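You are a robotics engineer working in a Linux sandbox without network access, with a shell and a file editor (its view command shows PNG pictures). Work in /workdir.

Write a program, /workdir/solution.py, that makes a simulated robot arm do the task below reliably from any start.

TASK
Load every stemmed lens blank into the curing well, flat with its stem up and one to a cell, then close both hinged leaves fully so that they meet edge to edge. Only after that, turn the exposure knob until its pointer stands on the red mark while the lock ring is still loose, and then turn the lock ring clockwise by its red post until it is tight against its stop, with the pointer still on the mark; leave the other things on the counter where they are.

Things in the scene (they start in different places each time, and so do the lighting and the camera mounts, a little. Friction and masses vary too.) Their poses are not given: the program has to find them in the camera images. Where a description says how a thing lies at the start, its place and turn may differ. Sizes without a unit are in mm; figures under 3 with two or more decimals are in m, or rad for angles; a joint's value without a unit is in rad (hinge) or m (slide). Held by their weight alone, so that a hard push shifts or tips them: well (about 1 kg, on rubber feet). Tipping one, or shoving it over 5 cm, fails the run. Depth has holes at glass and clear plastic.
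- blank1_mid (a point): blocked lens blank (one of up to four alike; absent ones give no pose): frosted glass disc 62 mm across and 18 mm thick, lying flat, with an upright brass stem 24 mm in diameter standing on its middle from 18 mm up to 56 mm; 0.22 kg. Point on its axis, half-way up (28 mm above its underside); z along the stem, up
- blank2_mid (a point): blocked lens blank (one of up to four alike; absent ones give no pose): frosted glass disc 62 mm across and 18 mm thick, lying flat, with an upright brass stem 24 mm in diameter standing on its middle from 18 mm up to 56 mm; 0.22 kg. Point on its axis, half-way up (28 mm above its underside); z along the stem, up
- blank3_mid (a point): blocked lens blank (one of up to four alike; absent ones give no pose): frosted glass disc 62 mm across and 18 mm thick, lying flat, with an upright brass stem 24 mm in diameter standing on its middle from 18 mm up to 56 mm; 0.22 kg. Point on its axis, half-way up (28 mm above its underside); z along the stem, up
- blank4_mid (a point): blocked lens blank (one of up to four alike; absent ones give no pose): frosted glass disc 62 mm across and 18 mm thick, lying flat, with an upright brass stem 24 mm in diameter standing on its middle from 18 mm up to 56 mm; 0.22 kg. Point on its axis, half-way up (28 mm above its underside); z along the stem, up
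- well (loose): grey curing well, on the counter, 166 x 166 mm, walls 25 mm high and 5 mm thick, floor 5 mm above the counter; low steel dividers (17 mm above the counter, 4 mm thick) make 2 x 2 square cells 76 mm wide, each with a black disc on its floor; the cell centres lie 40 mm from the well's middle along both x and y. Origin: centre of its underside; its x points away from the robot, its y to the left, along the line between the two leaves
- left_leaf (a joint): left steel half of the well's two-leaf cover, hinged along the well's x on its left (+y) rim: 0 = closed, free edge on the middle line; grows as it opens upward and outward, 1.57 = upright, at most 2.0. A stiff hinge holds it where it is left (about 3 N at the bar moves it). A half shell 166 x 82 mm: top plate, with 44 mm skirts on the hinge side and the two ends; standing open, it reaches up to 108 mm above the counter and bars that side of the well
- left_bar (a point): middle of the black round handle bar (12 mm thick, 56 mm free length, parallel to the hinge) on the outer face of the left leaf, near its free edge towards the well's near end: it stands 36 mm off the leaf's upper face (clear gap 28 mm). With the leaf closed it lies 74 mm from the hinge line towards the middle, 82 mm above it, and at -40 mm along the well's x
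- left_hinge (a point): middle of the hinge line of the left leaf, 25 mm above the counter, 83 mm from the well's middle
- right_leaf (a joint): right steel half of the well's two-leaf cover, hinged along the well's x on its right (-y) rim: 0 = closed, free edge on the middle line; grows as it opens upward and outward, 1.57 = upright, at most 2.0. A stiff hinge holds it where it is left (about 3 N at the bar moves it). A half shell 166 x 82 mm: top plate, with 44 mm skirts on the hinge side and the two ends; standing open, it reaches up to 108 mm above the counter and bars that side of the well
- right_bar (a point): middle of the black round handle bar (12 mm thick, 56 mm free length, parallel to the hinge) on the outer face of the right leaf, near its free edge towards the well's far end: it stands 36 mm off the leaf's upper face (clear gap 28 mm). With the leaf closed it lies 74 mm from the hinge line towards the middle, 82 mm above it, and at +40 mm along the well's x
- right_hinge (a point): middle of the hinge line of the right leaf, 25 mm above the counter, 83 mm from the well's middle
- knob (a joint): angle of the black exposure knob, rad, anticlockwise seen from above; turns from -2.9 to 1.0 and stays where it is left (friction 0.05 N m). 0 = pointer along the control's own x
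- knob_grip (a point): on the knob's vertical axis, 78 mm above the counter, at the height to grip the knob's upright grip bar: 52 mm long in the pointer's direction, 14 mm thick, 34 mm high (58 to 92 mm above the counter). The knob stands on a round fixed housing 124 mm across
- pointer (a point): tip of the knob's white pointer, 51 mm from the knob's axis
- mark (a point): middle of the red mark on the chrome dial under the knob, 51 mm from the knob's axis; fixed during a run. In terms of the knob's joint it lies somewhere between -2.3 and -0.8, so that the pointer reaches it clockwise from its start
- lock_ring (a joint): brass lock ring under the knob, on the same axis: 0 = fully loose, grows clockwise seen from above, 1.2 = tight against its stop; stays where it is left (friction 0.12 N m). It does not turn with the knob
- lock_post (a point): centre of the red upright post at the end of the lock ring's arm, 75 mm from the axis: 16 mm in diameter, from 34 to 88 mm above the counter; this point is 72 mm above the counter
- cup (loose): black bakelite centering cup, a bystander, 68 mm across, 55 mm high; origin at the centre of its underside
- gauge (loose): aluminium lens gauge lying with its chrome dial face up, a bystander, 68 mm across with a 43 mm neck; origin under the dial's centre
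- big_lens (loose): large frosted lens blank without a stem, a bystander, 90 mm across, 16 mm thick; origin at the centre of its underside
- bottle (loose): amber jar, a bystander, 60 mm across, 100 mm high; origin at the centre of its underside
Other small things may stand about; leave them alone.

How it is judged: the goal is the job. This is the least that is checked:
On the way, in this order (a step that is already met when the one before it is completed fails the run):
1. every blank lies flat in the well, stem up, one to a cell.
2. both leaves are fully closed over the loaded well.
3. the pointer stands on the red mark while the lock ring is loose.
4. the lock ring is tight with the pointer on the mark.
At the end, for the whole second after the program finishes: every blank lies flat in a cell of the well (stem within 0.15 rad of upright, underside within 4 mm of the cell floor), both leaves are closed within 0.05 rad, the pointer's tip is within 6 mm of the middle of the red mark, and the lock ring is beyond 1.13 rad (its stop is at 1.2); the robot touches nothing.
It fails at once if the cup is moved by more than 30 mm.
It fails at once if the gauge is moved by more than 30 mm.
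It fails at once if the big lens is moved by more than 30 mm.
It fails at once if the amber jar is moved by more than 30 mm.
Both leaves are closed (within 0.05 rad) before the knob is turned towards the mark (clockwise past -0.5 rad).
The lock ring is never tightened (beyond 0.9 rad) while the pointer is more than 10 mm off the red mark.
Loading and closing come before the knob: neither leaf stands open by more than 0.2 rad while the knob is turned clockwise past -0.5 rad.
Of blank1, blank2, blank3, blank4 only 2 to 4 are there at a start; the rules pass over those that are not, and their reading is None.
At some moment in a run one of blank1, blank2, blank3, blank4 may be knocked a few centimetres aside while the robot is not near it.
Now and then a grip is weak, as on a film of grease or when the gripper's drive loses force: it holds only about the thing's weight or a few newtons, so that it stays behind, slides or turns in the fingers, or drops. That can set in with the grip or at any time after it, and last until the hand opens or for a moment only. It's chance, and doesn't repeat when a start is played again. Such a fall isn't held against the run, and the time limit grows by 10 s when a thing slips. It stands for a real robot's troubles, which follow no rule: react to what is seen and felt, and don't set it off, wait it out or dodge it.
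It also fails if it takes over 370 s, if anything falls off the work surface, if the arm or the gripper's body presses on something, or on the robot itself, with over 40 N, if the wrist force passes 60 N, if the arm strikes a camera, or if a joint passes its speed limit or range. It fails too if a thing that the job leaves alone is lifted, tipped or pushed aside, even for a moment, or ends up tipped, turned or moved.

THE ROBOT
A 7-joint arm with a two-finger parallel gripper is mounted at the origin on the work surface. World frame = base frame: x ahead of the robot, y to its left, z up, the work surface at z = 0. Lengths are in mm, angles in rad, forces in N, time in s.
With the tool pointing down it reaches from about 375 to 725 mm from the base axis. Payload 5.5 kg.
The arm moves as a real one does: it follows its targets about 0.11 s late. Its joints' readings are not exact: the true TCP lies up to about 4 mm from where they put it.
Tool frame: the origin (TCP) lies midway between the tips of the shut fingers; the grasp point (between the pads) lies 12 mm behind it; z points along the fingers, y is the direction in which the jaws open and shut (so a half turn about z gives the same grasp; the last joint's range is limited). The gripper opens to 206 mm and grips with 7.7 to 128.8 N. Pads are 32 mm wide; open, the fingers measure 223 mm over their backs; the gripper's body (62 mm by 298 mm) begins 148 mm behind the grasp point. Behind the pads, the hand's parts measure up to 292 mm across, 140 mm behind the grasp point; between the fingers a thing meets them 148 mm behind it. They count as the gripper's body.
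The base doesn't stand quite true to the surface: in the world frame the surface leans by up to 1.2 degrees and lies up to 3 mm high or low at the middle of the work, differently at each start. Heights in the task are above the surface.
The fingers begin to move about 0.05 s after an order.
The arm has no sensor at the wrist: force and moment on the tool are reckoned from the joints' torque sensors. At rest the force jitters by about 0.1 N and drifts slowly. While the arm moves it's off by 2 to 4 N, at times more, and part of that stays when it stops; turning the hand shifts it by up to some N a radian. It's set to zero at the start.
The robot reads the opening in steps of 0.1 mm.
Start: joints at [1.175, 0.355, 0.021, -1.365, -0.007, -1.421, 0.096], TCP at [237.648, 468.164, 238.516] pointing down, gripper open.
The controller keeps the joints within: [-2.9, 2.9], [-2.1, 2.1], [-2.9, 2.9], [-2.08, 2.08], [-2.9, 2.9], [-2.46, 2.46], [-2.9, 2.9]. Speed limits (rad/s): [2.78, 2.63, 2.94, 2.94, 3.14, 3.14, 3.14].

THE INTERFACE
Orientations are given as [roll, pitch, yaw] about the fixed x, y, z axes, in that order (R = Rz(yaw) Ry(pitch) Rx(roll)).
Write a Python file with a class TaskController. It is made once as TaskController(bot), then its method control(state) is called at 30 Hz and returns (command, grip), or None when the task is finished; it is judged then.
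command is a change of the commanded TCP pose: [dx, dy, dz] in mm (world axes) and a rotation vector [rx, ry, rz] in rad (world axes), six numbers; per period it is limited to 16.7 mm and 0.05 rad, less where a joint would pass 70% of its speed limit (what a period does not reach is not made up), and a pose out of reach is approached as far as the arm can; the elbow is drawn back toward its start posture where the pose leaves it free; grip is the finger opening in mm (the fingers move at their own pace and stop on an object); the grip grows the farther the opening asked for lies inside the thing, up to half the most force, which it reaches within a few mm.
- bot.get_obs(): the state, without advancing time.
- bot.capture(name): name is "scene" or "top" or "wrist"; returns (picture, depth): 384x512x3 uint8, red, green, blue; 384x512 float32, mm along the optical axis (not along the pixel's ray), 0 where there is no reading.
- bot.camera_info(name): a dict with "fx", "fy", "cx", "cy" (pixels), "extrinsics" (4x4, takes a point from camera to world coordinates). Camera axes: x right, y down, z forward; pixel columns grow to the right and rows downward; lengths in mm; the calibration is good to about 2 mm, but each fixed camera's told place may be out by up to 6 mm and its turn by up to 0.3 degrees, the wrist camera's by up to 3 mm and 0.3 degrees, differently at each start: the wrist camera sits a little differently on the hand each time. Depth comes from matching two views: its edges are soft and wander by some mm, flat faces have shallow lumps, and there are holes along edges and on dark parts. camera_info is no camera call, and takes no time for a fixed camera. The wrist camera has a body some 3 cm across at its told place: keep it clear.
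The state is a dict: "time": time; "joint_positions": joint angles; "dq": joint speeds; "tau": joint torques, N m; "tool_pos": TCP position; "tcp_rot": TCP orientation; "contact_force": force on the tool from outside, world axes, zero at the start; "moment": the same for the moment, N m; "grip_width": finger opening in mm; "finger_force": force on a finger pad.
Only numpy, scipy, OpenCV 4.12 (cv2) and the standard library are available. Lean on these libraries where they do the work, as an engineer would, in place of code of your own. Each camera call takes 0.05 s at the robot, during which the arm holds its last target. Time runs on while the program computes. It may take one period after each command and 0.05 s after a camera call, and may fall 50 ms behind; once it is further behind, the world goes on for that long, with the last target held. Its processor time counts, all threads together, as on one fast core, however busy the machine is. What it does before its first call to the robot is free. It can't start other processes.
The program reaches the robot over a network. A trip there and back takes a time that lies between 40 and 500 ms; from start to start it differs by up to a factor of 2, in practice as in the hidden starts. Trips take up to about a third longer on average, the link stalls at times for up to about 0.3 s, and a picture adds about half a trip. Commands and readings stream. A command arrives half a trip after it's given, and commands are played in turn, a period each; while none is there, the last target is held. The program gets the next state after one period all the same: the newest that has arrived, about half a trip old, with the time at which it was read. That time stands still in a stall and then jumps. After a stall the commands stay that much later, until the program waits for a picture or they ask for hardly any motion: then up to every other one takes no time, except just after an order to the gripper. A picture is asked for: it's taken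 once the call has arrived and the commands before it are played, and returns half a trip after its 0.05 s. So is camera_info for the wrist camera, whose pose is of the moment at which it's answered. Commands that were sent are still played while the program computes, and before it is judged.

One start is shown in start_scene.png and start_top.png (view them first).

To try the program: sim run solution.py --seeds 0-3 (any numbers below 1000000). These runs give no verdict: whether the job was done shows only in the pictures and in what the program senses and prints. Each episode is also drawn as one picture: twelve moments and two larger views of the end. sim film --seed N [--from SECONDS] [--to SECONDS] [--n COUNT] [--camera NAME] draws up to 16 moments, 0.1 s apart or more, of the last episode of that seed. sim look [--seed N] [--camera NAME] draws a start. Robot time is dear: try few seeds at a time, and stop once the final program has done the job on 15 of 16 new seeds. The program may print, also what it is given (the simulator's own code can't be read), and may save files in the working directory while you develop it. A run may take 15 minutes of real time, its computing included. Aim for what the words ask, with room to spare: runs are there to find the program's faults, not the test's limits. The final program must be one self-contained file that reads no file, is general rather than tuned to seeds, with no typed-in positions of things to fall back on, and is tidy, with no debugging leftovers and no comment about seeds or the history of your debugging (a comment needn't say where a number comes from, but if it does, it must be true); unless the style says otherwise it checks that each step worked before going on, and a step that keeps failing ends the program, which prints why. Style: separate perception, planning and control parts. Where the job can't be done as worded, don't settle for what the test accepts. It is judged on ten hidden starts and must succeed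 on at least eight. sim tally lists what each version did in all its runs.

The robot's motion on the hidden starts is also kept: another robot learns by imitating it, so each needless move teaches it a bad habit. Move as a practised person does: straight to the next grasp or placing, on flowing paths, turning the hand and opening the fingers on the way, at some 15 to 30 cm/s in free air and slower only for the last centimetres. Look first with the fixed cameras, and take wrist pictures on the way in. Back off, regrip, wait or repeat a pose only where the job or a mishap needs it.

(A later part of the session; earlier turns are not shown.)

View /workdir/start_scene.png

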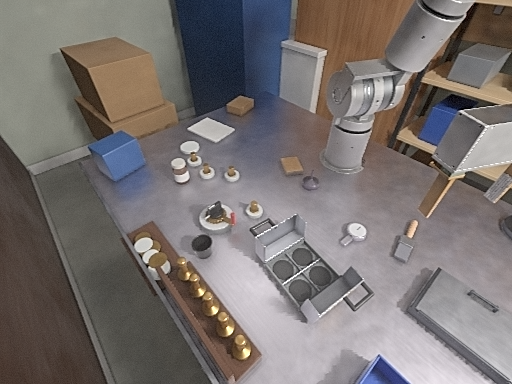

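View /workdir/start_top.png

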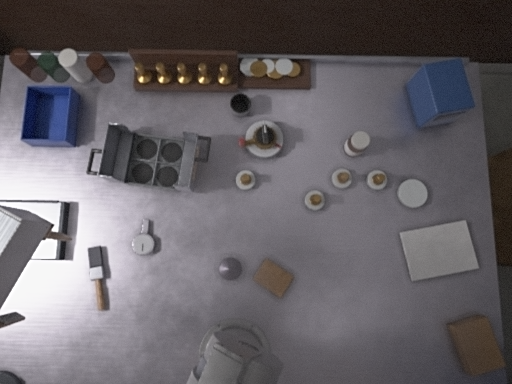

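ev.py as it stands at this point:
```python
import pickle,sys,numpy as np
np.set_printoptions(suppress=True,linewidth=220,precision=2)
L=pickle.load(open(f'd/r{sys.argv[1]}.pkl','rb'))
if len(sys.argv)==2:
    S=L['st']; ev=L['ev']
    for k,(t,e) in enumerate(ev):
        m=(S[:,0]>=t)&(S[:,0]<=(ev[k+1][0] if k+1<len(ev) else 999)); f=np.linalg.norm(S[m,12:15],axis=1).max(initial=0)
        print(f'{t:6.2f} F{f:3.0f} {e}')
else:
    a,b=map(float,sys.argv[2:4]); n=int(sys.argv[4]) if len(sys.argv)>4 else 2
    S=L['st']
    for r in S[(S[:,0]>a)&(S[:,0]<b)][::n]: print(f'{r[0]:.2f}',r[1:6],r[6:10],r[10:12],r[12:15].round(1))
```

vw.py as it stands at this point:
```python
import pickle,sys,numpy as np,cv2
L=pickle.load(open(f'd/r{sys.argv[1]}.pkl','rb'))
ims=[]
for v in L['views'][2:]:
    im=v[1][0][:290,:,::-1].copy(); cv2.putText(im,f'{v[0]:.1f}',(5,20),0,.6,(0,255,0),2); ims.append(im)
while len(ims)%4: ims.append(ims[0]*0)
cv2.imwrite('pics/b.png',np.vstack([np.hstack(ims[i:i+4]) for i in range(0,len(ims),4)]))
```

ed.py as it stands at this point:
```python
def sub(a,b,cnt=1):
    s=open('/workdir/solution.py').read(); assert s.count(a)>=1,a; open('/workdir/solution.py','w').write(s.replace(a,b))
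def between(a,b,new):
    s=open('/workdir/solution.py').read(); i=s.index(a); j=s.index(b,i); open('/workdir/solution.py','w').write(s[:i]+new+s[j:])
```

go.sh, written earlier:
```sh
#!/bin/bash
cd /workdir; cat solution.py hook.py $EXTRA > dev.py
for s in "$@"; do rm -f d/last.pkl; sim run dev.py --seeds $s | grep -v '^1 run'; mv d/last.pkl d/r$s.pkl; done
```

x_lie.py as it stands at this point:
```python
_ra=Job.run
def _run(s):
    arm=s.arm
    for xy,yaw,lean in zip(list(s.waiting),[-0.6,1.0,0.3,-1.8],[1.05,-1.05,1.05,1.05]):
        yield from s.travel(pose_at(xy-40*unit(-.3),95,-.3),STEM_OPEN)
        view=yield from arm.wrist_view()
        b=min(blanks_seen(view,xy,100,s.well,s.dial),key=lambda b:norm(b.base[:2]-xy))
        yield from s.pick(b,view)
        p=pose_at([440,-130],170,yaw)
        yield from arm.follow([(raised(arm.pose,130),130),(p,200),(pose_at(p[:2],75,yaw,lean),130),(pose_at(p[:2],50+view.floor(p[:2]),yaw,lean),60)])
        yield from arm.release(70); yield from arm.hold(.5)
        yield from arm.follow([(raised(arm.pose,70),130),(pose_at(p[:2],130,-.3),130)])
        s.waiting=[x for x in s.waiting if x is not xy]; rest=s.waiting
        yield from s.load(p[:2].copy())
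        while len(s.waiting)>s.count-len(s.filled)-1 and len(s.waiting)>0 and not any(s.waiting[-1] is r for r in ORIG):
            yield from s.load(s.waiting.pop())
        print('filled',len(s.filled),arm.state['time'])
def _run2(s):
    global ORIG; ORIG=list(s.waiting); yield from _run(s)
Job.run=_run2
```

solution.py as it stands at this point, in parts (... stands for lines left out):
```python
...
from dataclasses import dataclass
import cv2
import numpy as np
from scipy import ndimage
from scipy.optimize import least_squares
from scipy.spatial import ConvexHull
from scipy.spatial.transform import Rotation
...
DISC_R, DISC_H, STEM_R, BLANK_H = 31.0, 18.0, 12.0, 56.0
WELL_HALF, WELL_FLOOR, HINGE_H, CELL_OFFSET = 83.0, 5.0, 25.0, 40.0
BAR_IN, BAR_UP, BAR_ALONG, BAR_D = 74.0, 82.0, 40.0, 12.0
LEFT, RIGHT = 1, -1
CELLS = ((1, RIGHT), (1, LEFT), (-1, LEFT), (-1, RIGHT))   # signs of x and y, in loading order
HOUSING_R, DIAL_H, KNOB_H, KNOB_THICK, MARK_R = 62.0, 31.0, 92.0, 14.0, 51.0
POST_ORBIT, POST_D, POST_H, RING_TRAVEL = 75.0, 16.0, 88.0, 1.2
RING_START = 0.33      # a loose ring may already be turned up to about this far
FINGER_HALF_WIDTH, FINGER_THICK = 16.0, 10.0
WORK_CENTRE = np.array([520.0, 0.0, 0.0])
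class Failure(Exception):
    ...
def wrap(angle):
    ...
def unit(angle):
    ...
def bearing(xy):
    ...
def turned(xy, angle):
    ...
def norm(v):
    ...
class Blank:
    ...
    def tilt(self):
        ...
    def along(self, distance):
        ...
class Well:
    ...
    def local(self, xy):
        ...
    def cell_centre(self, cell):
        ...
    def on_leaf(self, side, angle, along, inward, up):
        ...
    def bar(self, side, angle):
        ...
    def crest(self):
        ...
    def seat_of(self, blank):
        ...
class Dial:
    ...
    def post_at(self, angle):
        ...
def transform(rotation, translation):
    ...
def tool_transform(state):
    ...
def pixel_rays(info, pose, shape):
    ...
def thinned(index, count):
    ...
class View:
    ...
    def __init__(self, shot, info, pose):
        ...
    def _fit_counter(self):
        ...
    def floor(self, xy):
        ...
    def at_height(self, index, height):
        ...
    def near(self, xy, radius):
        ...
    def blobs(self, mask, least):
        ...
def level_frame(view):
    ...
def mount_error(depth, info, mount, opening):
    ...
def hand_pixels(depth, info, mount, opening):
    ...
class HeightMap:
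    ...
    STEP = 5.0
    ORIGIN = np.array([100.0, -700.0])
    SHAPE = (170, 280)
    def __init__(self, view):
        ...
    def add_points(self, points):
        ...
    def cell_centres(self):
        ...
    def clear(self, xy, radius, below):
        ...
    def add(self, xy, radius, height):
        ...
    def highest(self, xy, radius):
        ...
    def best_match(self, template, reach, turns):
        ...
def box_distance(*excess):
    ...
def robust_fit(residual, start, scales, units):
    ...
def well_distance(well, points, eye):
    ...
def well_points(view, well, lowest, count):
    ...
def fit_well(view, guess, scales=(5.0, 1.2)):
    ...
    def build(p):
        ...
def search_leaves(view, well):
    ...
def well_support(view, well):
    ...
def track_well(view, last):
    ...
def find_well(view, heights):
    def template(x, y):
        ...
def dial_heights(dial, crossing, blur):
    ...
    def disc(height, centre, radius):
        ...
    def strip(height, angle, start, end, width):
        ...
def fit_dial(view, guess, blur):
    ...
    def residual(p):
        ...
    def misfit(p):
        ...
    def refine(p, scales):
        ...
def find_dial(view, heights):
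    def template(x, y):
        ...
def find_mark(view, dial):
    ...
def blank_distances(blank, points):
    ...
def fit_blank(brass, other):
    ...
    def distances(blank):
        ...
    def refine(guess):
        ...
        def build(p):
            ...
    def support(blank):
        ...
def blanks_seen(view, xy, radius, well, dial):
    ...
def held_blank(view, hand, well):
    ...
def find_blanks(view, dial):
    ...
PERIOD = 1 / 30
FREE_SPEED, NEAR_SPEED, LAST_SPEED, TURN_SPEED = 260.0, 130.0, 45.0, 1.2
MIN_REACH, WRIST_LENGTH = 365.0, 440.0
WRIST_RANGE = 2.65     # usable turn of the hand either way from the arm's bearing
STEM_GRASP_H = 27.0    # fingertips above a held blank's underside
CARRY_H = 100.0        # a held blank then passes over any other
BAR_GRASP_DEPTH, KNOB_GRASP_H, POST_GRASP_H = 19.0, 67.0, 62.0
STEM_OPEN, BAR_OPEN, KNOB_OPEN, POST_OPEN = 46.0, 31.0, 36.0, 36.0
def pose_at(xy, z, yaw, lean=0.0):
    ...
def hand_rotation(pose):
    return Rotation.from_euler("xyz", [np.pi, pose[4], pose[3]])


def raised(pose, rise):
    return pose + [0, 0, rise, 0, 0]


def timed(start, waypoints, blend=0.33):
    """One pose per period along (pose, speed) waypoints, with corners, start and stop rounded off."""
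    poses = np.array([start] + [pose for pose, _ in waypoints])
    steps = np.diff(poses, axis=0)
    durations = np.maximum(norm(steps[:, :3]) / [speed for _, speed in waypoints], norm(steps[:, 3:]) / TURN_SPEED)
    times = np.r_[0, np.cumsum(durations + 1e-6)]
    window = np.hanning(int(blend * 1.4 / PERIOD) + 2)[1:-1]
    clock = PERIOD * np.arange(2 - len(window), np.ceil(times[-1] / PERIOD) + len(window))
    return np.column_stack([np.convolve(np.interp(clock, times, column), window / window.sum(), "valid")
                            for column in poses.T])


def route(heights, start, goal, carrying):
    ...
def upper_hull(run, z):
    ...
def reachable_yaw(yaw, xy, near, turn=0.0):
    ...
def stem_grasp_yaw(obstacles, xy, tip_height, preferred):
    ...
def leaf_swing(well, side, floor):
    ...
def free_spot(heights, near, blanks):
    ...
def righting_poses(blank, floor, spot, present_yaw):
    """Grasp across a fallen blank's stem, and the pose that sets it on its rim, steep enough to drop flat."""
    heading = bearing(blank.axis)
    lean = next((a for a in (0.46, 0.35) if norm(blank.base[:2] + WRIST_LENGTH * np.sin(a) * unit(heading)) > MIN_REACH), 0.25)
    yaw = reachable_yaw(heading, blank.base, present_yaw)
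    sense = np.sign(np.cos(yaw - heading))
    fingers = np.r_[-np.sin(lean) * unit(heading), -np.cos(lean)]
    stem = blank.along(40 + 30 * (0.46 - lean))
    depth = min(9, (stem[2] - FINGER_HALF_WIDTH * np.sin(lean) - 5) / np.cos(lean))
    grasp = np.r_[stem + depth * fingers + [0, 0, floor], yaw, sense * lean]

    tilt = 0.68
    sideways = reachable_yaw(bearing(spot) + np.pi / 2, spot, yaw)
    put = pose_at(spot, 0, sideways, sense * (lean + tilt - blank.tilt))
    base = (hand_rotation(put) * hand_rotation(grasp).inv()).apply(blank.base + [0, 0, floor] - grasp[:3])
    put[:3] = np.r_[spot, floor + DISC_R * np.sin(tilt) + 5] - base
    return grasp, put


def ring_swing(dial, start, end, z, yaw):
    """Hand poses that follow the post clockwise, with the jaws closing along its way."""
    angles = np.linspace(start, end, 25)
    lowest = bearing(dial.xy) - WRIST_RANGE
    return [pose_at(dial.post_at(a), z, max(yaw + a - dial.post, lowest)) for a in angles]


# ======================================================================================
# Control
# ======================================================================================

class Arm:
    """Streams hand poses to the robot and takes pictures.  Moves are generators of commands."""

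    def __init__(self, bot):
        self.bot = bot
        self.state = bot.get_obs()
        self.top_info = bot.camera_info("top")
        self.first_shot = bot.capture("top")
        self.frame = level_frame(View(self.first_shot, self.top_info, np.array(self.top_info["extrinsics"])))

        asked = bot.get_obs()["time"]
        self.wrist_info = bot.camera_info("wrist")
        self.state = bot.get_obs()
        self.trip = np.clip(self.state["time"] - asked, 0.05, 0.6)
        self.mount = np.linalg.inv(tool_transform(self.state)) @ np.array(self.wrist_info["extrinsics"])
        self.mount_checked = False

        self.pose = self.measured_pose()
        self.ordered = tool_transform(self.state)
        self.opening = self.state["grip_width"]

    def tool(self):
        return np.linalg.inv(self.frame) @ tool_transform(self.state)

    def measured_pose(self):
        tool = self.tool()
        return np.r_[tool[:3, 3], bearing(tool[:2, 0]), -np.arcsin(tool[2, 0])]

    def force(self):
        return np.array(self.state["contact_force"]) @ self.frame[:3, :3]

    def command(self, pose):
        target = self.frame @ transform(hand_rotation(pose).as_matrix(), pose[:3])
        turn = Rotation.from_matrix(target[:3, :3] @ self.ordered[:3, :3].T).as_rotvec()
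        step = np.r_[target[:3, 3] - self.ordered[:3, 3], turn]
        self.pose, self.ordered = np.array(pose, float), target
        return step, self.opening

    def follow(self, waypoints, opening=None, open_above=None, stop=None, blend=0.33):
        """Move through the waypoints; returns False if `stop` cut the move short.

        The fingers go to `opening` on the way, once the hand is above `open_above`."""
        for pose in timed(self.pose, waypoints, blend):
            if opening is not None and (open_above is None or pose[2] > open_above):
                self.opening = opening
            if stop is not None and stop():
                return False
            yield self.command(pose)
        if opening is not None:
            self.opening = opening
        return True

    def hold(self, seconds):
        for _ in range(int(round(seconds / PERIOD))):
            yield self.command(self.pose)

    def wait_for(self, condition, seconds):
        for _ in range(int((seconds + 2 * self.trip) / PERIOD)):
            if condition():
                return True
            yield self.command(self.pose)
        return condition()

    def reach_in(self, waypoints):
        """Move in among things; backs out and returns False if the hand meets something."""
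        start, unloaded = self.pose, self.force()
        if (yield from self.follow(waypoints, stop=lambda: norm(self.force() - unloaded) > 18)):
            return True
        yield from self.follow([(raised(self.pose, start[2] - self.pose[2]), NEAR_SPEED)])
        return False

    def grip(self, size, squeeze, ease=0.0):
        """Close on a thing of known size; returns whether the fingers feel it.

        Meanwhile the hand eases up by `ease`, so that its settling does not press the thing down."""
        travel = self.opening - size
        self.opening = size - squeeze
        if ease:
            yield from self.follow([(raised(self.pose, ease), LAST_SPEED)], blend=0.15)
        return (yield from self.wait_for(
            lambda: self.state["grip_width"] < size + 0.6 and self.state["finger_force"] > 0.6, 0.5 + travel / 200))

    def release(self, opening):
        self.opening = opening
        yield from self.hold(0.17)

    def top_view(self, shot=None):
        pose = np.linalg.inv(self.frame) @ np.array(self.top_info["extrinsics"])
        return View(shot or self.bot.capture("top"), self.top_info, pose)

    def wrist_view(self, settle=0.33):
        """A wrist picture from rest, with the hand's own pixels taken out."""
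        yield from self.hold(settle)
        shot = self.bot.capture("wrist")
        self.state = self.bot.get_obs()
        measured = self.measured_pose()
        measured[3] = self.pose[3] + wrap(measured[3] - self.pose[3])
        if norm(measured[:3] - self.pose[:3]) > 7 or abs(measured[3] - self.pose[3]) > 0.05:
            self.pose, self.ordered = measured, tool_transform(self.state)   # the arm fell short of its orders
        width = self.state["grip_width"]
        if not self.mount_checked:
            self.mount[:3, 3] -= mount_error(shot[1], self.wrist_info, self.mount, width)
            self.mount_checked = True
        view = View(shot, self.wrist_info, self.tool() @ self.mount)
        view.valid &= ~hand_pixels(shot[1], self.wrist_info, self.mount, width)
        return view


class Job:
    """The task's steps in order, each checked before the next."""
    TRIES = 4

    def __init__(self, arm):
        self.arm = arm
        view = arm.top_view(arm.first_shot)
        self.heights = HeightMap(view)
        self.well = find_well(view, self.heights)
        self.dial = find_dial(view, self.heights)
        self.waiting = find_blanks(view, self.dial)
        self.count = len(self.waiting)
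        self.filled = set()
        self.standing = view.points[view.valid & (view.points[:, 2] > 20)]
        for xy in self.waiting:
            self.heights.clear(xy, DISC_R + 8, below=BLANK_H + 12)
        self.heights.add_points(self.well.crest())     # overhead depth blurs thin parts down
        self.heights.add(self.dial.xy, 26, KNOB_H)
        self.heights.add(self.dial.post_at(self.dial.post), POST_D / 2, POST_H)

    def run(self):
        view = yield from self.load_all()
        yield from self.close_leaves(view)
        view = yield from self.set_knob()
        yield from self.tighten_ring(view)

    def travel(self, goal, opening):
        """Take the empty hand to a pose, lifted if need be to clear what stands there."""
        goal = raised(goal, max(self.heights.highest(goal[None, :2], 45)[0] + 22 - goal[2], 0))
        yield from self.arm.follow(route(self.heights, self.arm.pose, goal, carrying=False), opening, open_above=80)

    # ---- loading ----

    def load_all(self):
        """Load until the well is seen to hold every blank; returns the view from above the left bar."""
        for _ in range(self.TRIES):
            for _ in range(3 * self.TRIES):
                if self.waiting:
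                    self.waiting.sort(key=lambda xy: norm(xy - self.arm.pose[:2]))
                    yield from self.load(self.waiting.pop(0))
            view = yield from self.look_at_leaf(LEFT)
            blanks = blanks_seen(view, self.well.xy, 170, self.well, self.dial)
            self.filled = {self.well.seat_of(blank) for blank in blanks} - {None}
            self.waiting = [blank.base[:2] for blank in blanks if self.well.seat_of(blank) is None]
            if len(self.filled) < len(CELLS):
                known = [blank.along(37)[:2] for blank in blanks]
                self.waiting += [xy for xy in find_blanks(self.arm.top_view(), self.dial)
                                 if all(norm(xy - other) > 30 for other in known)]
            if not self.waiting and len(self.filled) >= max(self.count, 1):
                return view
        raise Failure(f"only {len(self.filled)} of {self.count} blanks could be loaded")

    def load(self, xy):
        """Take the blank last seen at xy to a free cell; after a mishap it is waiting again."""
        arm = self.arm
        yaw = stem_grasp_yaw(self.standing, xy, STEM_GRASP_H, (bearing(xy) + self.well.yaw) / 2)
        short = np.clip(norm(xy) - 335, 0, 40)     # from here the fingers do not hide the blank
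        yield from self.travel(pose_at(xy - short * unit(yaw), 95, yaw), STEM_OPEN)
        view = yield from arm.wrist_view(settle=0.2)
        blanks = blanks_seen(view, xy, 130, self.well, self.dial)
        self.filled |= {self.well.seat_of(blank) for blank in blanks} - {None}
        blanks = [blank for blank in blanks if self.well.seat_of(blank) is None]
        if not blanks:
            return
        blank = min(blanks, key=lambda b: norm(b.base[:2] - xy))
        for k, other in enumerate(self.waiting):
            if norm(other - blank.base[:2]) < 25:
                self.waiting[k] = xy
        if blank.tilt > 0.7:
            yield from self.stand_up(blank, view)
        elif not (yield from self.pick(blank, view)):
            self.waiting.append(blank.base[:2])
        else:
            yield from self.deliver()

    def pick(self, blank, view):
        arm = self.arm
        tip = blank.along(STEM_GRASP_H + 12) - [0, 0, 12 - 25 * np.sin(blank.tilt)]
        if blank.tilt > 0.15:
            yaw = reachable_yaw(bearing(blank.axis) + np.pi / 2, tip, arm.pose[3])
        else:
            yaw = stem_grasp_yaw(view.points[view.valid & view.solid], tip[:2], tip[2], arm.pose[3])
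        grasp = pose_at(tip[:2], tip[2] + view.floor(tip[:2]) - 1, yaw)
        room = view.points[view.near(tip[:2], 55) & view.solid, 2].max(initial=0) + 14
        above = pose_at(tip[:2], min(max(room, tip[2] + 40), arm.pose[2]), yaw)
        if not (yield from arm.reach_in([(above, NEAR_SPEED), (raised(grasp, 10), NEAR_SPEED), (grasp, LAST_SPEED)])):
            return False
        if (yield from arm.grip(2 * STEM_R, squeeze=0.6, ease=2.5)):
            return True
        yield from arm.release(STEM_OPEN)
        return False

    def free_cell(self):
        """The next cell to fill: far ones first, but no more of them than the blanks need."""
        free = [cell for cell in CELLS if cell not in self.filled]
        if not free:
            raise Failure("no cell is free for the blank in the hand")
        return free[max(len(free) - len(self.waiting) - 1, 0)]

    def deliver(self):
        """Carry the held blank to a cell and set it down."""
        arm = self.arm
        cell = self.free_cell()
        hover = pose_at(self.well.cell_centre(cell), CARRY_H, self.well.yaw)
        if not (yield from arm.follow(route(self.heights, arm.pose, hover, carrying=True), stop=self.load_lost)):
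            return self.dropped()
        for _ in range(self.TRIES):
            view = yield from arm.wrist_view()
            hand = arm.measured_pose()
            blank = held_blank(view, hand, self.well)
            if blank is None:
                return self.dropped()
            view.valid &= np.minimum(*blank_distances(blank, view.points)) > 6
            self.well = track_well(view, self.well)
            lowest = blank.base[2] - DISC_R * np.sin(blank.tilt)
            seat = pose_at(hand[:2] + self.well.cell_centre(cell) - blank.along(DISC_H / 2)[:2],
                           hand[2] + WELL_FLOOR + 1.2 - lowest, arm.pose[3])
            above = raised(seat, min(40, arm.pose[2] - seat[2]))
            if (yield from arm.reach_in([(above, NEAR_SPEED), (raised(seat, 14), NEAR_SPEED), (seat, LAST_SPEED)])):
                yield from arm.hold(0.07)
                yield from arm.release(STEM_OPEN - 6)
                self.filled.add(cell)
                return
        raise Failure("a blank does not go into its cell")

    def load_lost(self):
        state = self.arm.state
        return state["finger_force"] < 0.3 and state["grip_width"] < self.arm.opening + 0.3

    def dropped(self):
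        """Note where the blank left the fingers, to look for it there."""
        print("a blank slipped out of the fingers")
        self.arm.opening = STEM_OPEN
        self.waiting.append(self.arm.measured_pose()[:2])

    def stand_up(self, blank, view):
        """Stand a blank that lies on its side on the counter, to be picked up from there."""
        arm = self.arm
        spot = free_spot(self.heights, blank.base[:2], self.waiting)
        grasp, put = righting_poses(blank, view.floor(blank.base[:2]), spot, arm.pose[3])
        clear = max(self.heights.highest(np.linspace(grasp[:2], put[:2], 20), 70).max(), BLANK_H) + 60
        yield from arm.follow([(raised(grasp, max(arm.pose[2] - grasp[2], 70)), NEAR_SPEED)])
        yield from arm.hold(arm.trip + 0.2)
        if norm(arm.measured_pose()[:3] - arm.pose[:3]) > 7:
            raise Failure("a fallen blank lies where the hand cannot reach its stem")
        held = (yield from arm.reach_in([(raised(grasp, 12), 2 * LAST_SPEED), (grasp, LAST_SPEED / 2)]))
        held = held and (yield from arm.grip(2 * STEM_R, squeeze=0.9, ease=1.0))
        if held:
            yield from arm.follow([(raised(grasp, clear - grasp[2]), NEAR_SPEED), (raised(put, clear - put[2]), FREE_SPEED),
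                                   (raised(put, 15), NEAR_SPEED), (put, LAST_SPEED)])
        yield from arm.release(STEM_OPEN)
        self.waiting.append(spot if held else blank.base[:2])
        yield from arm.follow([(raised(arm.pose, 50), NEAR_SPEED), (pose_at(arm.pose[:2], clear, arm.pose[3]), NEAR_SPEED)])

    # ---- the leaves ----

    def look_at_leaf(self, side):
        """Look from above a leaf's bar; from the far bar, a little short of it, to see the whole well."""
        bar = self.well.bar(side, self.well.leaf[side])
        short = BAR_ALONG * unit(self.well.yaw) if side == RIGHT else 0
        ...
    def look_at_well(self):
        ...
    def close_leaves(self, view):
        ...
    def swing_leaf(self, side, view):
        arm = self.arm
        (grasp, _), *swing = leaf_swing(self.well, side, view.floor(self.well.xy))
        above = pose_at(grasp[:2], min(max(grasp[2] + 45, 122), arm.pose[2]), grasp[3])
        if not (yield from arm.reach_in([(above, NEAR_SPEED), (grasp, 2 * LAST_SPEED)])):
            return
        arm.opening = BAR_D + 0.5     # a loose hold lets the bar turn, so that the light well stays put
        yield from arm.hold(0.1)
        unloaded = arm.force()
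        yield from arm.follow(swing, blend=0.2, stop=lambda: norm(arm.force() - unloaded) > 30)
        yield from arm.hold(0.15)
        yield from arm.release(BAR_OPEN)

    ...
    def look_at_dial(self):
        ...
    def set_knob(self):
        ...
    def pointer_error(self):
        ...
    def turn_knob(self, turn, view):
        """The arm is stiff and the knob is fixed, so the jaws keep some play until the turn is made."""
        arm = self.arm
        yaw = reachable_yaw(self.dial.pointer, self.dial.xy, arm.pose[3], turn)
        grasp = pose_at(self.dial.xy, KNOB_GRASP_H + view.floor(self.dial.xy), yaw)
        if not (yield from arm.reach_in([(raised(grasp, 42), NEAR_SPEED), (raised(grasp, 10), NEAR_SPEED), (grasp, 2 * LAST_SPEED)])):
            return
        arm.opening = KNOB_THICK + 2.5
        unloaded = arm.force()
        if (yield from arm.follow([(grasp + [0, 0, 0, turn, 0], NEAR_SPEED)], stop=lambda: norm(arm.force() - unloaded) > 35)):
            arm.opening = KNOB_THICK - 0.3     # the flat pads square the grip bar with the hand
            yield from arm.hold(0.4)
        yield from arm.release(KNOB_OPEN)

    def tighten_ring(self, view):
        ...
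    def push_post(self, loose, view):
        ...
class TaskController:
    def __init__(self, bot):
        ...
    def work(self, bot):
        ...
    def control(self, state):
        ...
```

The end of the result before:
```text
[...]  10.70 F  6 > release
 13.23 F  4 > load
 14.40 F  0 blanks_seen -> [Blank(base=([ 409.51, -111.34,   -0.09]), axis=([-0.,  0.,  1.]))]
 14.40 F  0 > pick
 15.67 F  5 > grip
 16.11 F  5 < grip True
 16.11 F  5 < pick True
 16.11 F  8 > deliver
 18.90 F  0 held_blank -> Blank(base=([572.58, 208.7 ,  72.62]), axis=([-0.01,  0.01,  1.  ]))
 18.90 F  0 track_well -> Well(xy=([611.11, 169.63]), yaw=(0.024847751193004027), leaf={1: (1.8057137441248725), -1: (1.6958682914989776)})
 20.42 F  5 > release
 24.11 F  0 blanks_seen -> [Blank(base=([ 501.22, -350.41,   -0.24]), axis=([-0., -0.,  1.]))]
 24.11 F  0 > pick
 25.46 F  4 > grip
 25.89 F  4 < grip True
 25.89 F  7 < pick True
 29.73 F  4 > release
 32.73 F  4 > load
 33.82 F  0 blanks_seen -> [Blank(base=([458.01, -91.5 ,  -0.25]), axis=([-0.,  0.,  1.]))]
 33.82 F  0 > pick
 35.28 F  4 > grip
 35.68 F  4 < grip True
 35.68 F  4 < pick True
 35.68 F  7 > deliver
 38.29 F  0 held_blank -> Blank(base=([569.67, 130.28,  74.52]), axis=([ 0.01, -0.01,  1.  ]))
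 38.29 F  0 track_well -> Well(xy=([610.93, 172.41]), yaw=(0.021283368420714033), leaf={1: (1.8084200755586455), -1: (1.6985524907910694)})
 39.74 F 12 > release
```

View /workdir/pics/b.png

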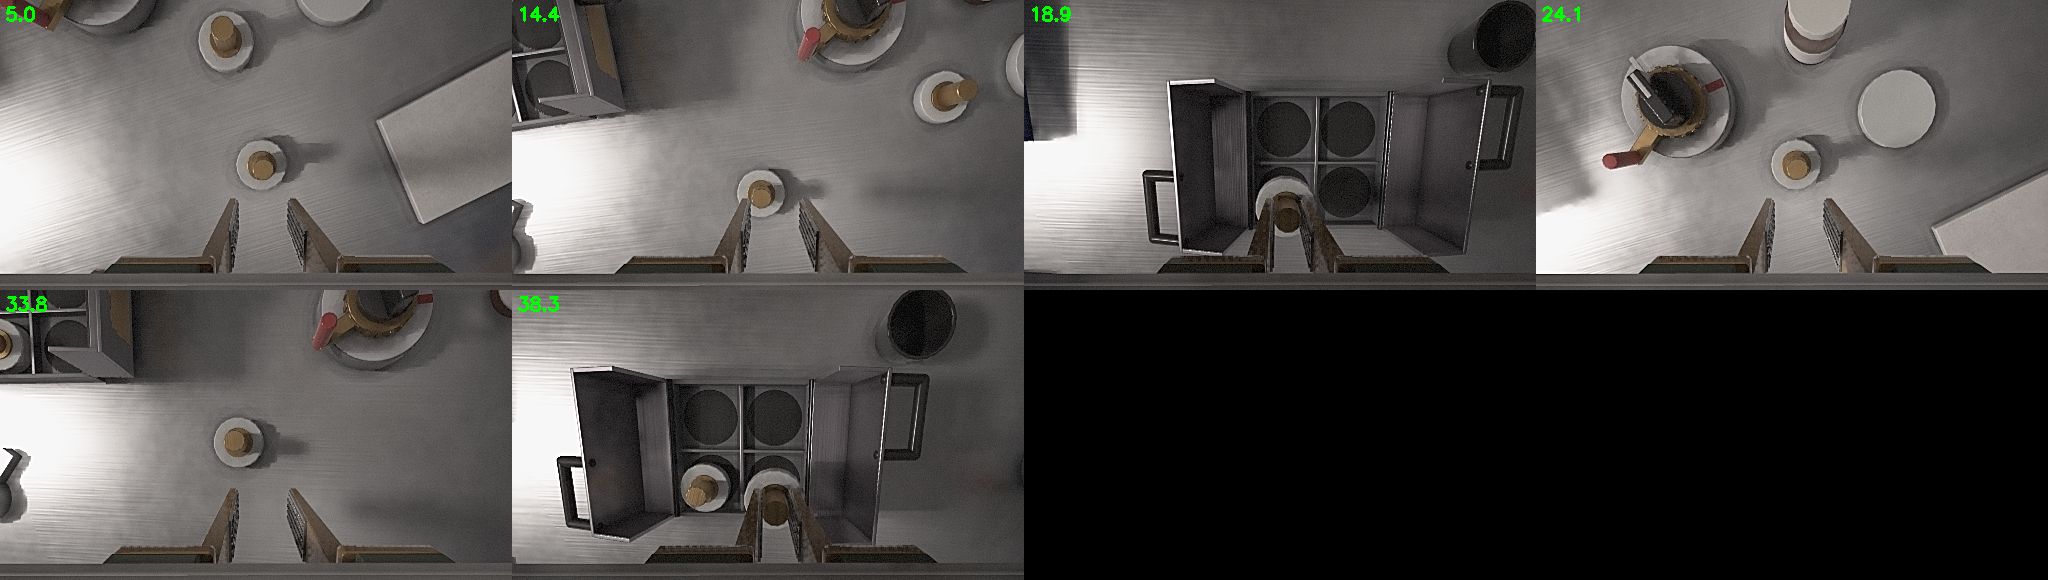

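```bash
cd /workdir; python3 - <<'E'
s=open('x_lie.py').read()
s=s.replace("yield from s.pick(b,view)","""l0=-np.sign(lean)*0.8; g=pose_at(b.base[:2]-6*np.sin(l0)*unit(1.1),36+view.floor(b.base[:2]),1.1,l0)
        yield from arm.follow([(raised(g,70),130),(g,60)]); yield from arm.grip(24,1.0,1.0)""").replace("[-0.6,1.0,0.3,-1.8],[1.05,-1.05,1.05,1.05]","[1.2,0.6,1.3,-1.8],[1.0,1.0,-1.0,1.0]").replace("50+view","34+view")
open('x_lie.py','w').write(s)
E
EXTRA=x_lie.py ./go.sh 3; python3 ev.py 3 | grep -v -e view -e support| cut -c1-200; python3 vw.py 3
```

View /workdir/pics/b.png

```text
seed 3: ran (130.72 s, 1.48 s of it while the program computed)
  peaks (forces smoothed over 0.04 s; joint_speed as a share of its limit): {'wrist_N': 49.45, 'joint_speed': 0.7}
  printed:
    filled 1 45.2083
    filled 2 129.2833
    done
    trip 0.14 loads 11 swings 0 turns 0 pushes 0 false ['< reach_in False', '< grip False', '< grip False', '< grip False']
seed 3 drawn, picture: /workdir/pics/film_25_3.png
  0.00 F  0 fit_dial -> Dial(xy=([ 611.34, -244.92]), pointer=(0.3172924852493213), post=(2.1768494742168167))
  0.00 F  5 find_blanks -> [([ 360.75, -349.05], dtype=float32), ([ 505.33, -351.98], dtype=float32)]
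  4.88 F  0 mount_error -> [0.67 0.03 0.  ]
  4.88 F  3 blanks_seen -> [Blank(base=([ 357.53, -348.39,   -0.1 ]), axis=([-0., -0.,  1.]))]
  7.81 F  2 > grip
  8.25 F  8 < grip True
 12.32 F  7 > release
 15.44 F  5 > load
 16.61 F  0 blanks_seen -> [Blank(base=([ 433.99, -145.53,   35.39]), axis=([ 0.31,  0.83, -0.45]))]
 16.61 F  3 > stand_up
 18.62 F 15 > reach_in
 20.35 F  2 < reach_in True
 20.35 F  2 > grip
 20.75 F 54 < grip True
 23.82 F 54 > release
 25.55 F  4 > load
 27.58 F  0 blanks_seen -> [Blank(base=([ 433.3 , -157.81,   34.61]), axis=([ 0.02,  0.9 , -0.44]))]
 27.58 F  5 > stand_up
 29.66 F  3 > reach_in
 31.43 F  2 < reach_in True
 31.43 F  2 > grip
 31.82 F  8 < grip True
 34.92 F  7 > release
 36.62 F  4 > load
 38.96 F  0 blanks_seen -> [Blank(base=([ 440.48, -160.03,   -0.05]), axis=([ 0., -0.,  1.]))]
 38.96 F  0 > pick
 38.96 F  3 > reach_in
 40.34 F  2 < reach_in True
 40.34 F  5 > grip
 40.77 F  5 < grip True
 40.77 F  5 < pick True
 40.77 F  8 > deliver
 43.78 F  0 held_blank -> Blank(base=([569.9 , 207.79,  73.97]), axis=([0., 0., 1.]))
 43.78 F  0 track_well -> Well(xy=([610.72, 169.23]), yaw=(0.025380503391472777), leaf={1: (1.8080255078775325), -1: (1.6954831125811478)})
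 43.78 F  5 > reach_in
 44.98 F  4 < reach_in True
 45.04 F  5 > release
 48.73 F  3 blanks_seen -> [Blank(base=([ 500.92, -349.24,   -0.2 ]), axis=([-0.01,  0.  ,  1.  ]))]
 51.75 F  7 > grip
 52.18 F  8 < grip True
 56.22 F  7 > release
 58.95 F  4 > load
 60.05 F  0 blanks_seen -> [Blank(base=([ 422.75, -139.83,   34.77]), axis=([ 0.74,  0.5 , -0.45]))]
 60.05 F  4 > stand_up
 61.57 F 28 > reach_in
 63.70 F  2 < reach_in False
 63.70 F  5 > release
 65.07 F  4 > load
 66.57 F  0 blanks_seen -> [Blank(base=([ 420.19, -141.37,   34.4 ]), axis=([ 0.49,  0.76, -0.43]))]
 66.57 F  4 > stand_up
 68.40 F 15 > reach_in
 70.13 F  0 < reach_in True
 70.13 F  2 > grip
 70.53 F 29 < grip True
 73.60 F 42 > release
 75.30 F  3 > load
 77.33 F  0 blanks_seen -> [Blank(base=([ 414.53, -151.8 ,   34.63]), axis=([ 0.43,  0.78, -0.45]))]
 77.33 F  4 > stand_up
 79.24 F 14 > reach_in
 81.01 F  2 < reach_in True
 81.01 F  3 > grip
 82.08 F  3 < grip False
 82.08 F  6 > release
 83.47 F  5 > load
 85.58 F  0 blanks_seen -> [Blank(base=([ 401.02, -165.87,   34.63]), axis=([ 0.5 ,  0.74, -0.44]))]
 85.58 F  4 > stand_up
 87.49 F 13 > reach_in
 89.26 F  2 < reach_in True
 89.26 F  2 > grip
 90.33 F  2 < grip False
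 90.33 F  5 > release
 91.72 F  4 > load
 93.60 F  0 blanks_seen -> [Blank(base=([ 389.43, -175.09,   34.59]), axis=([ 0.56,  0.7 , -0.45]))]
 93.60 F  4 > stand_up
 95.47 F 14 > reach_in
 97.23 F  2 < reach_in True
 97.23 F  2 > grip
 97.77 F 19 < grip True
100.87 F 21 > release
102.57 F  3 > load
104.58 F  0 blanks_seen -> [Blank(base=([ 386.52, -189.5 ,   34.77]), axis=([ 0.66,  0.6 , -0.45]))]
104.58 F  4 > stand_up
106.35 F 15 > reach_in
108.12 F  2 < reach_in True
108.12 F  3 > grip
109.18 F  3 < grip False
109.18 F  5 > release
110.58 F  4 > load
112.25 F  0 blanks_seen -> [Blank(base=([ 367.7 , -196.6 ,   34.63]), axis=([ 0.74,  0.5 , -0.45]))]
112.25 F  4 > stand_up
113.88 F  3 > reach_in
115.61 F  2 < reach_in True
115.61 F  4 > grip
116.14 F  8 < grip True
119.28 F  5 > release
120.97 F  4 > load
122.97 F  0 blanks_seen -> [Blank(base=([ 377.62, -204.21,   -0.15]), axis=([-0.01, -0.  ,  1.  ]))]
122.97 F  0 > pick
122.97 F  4 > reach_in
124.30 F  2 < reach_in True
124.30 F  4 > grip
124.73 F  2 < grip True
124.73 F  2 < pick True
124.73 F  7 > deliver
127.79 F  0 held_blank -> Blank(base=([572.38, 128.22,  76.11]), axis=([0.  , 0.01, 1.  ]))
127.79 F  0 track_well -> Well(xy=([610.3 , 172.87]), yaw=(0.022660247107562502), leaf={1: (1.8072262330651443), -1: (1.6995959154543643)})
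127.79 F  5 > reach_in
129.05 F  5 < reach_in True
129.12 F  5 > release
```

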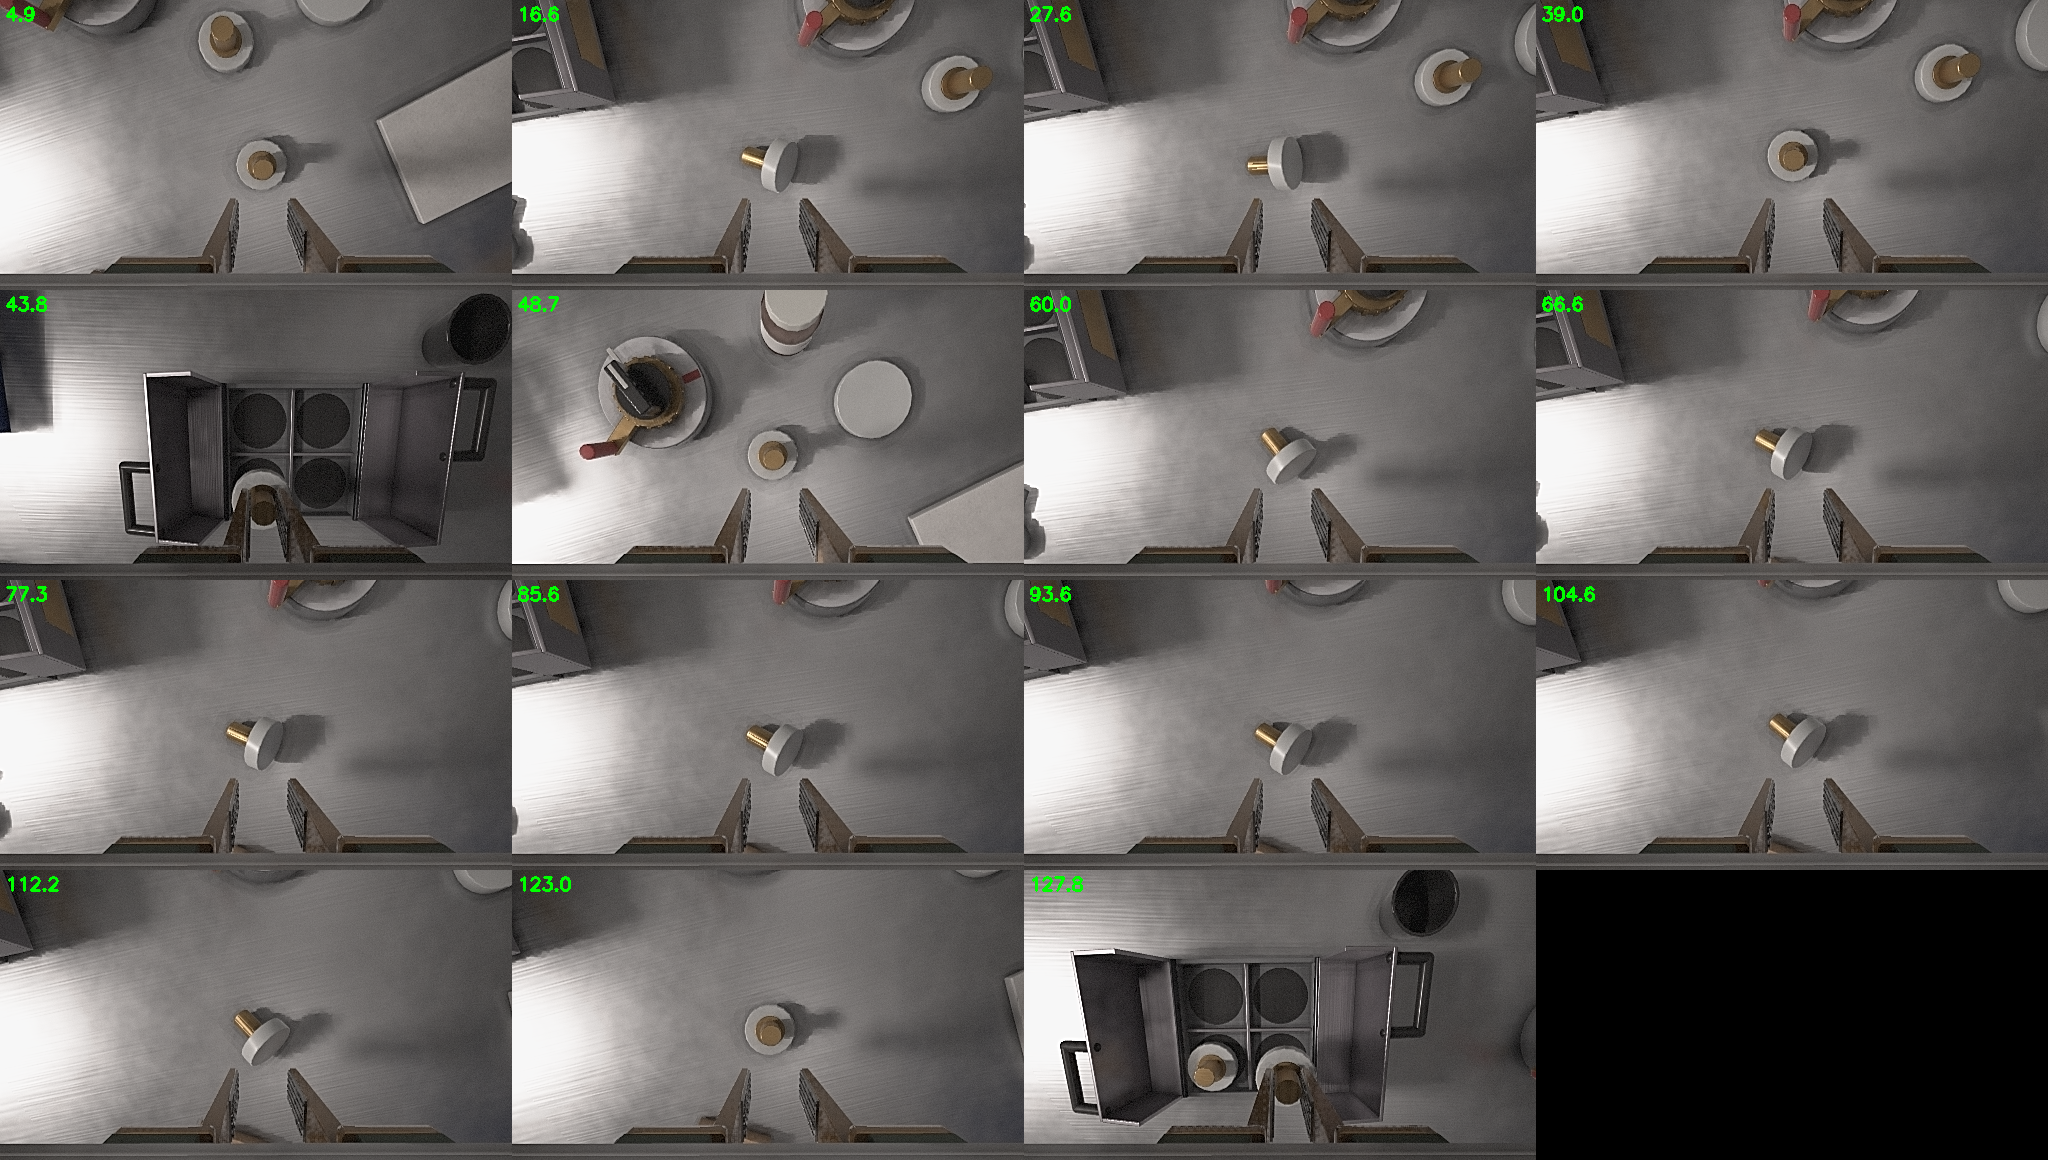

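```bash
cd /workdir; python3 - <<'E'
from ed import *
sub('''def timed(''','''def withdrawn(pose, distance):
    """The pose moved back along the fingers."""
    return pose - np.r_[hand_rotation(pose).apply([0, 0, distance]), 0, 0]


def timed(''')
sub("np.sin(tilt) + 5] - base","np.sin(tilt) + 10] - base")
sub("blank.along(40 + 30 * (0.46 - lean))","blank.along(42 + 30 * (0.46 - lean))")
between("        yield from arm.follow([(raised(grasp, max(arm.pose[2]","    # ---- the leaves",'''        yield from arm.follow([(withdrawn(grasp, max(arm.pose[2] - grasp[2], 80)), NEAR_SPEED)])
        yield from arm.hold(arm.trip + 0.2)
        if norm(arm.measured_pose()[:3] - arm.pose[:3]) > 7:
            raise Failure("a fallen blank lies where the hand cannot reach its stem")
        held = yield from arm.reach_in([(withdrawn(grasp, 50), 2 * LAST_SPEED), (withdrawn(grasp, 8), LAST_SPEED),
                                        (grasp, LAST_SPEED / 2)])
        held = held and (yield from arm.grip(2 * STEM_R, squeeze=0.7, ease=1.0))
        if held:
            yield from arm.follow([(raised(grasp, clear - grasp[2]), NEAR_SPEED), (raised(put, clear - put[2]), FREE_SPEED),
                                   (raised(put, 20), NEAR_SPEED)])
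            yield from arm.follow([(put, LAST_SPEED / 2)], stop=arm.pushed(8))
        yield from arm.release(STEM_OPEN)
        self.waiting.append(spot if held else blank.base[:2])
        away = raised(withdrawn(arm.pose, 25), 35)
        yield from arm.follow([(away, NEAR_SPEED), (pose_at(away[:2], max(clear, away[2]), away[3]), NEAR_SPEED)])

''')
sub('''    def command(self''','''    def pushed(self, limit):
        """A test for whether the force on the hand has changed by more than the limit since now."""
        before = self.force()
        return lambda: norm(self.force() - before) > limit

    def command(self''')
sub('''        start, unloaded = self.pose, self.force()
        if (yield from self.follow(waypoints, stop=lambda: norm(self.force() - unloaded) > 18)):''','''        start = self.pose
        if (yield from self.follow(waypoints, stop=self.pushed(18))):''')
sub('''        unloaded = arm.force()
        yield from arm.follow(swing, blend=0.2, stop=lambda: norm(arm.force() - unloaded) > 30)''','''        yield from arm.follow(swing, blend=0.2, stop=arm.pushed(30))''')
sub("        unloaded = arm.force()\n","")
sub("stop=lambda: norm(arm.force() - unloaded) > 35","stop=arm.pushed(35)")
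E
sed -i 's/\[1.2,0.6,1.3,-1.8\],\[1.0,1.0,-1.0,1.0\]/[0.6,1.3,0.7,-1.8],[1.0,-1.0,-1.0,1.0]/' x_lie.py
EXTRA=x_lie.py ./go.sh 7; python3 ev.py 7 | grep -v -e view -e support -e reach_in -e release| cut -c1-200
```

```text
seed 7: stopped at 13.27 s: the force at the wrist passed 60 N (13.27 s, 0.26 s of it while the program computed)
  peaks (forces smoothed over 0.04 s; joint_speed as a share of its limit): {'wrist_N': 60.74, 'joint_speed': 0.77}
seed 7 drawn, picture: /workdir/pics/film_26_7.png
  0.00 F  0 fit_dial -> Dial(xy=([ 610.87, -215.46]), pointer=(0.205148201791034), post=(2.0349145445903893))
  0.00 F  0 find_blanks -> [([ 466.86, -474.84], dtype=float32), ([ 546.35, -380.98], dtype=float32), ([ 427.82, -121.62], dtype=float32)]
  0.00 F  5 > load
  3.77 F  0 mount_error -> [ 0.17 -0.96  0.  ]
  3.77 F  0 blanks_seen -> [Blank(base=([ 428.32, -117.63,   -0.09]), axis=([0.  , 0.01, 1.  ]))]
  3.77 F  0 > pick
  5.08 F  4 > grip
  5.52 F  3 < grip True
  5.52 F  3 < pick True
  5.52 F  7 > deliver
  8.54 F  0 held_blank -> Blank(base=([577.59, 205.  ,  73.81]), axis=([-0.01,  0.  ,  1.  ]))
  8.54 F  0 track_well -> Well(xy=([532.2 , 170.12]), yaw=(-0.10197057988564144), leaf={1: (1.7242824547020459), -1: (1.814937393512175)})
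 10.04 F  5 > load
 13.68 F  0 blanks_seen -> [Blank(base=([ 464.22, -475.16,   -0.17]), axis=([0.  , 0.01, 1.  ])), Blank(base=([ 544.53, -380.34,   -0.01]), axis=([-0.,  0.,  1.]))]
 13.68 F  0 > pick
 14.99 F  5 > grip
 15.43 F  5 < grip True
 15.43 F  5 < pick True
 15.43 F  9 > deliver
 19.37 F  0 held_blank -> Blank(base=([498.29, 209.54,  74.45]), axis=([-0.01,  0.  ,  1.  ]))
 19.37 F  0 track_well -> Well(xy=([532.5 , 167.31]), yaw=(-0.10372782846026822), leaf={1: (1.725076285829862), -1: (1.8142308752949685)})
 20.82 F  4 > load
 24.58 F  0 blanks_seen -> [Blank(base=([ 466.31, -473.35,   -0.1 ]), axis=([ 0., -0.,  1.]))]
 24.58 F  0 > pick
 25.91 F  6 > grip
 26.34 F  6 < grip True
 26.34 F  6 < pick True
 26.34 F  9 > deliver
 30.27 F  0 held_blank -> Blank(base=([489.04, 127.97,  74.45]), axis=([-0.,  0.,  1.]))
 30.27 F  0 track_well -> Well(xy=([534.44, 171.14]), yaw=(-0.10145821966230263), leaf={1: (1.7213038534567016), -1: (1.8134388439721516)})
 33.71 F  0 track_well -> Well(xy=([533.21, 168.93]), yaw=(-0.09955693408846408), leaf={1: (1.7329338017235392), -1: (1.8241235114431795)})
 33.71 F  0 blanks_seen -> [Blank(base=([489.53, 135.56,   5.08]), axis=([0.01, 0.  , 1.  ])), Blank(base=([575.09, 205.93,   5.23]), axis=([-0.  , -0.01,  1.  ])), Blank(base=([489.58, 205.62,   5.29
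 33.71 F  0 find_blanks -> [([490.32, 134.77], dtype=float32), ([574.63, 204.09], dtype=float32), ([490.55, 204.24], dtype=float32)]
 33.71 F  0 > swing_leaf
 35.21 F  6 > grip
 35.61 F 14 < grip True
 39.56 F  0 track_well -> Well(xy=([533.19, 173.47]), yaw=(-0.09166655730665287), leaf={1: (-0.004221832889082601), -1: (1.8216202096083323)})
 39.56 F  0 > swing_leaf
 41.08 F 12 > grip
 41.48 F 15 < grip True
 44.82 F  3 track_well -> Well(xy=([532.21, 173.63]), yaw=(-0.09853229096784313), leaf={1: (-0.0027821781581887817), -1: (0.005648942937495853)})
 47.41 F  0 fit_dial -> Dial(xy=([ 611.95, -213.73]), pointer=(0.2744687542746651), post=(2.0681299492290783))
 47.41 F  0 find_mark -> -1.794917156556289
 47.41 F  0 > turn_knob
 53.42 F  0 fit_dial -> Dial(xy=([ 610.51, -212.1 ]), pointer=(-1.7892244439281697), post=(2.0808319577022303))
 53.42 F  0 > push_post
 57.62 F 20 < push_post True
 59.12 F  0 fit_dial -> Dial(xy=([ 611.93, -212.63]), pointer=(-1.786031775344914), post=(1.06131393734044))
mv: cannot stat 'd/last.pkl': No such file or directory
```

View /workdir/pics/film_26_7.png

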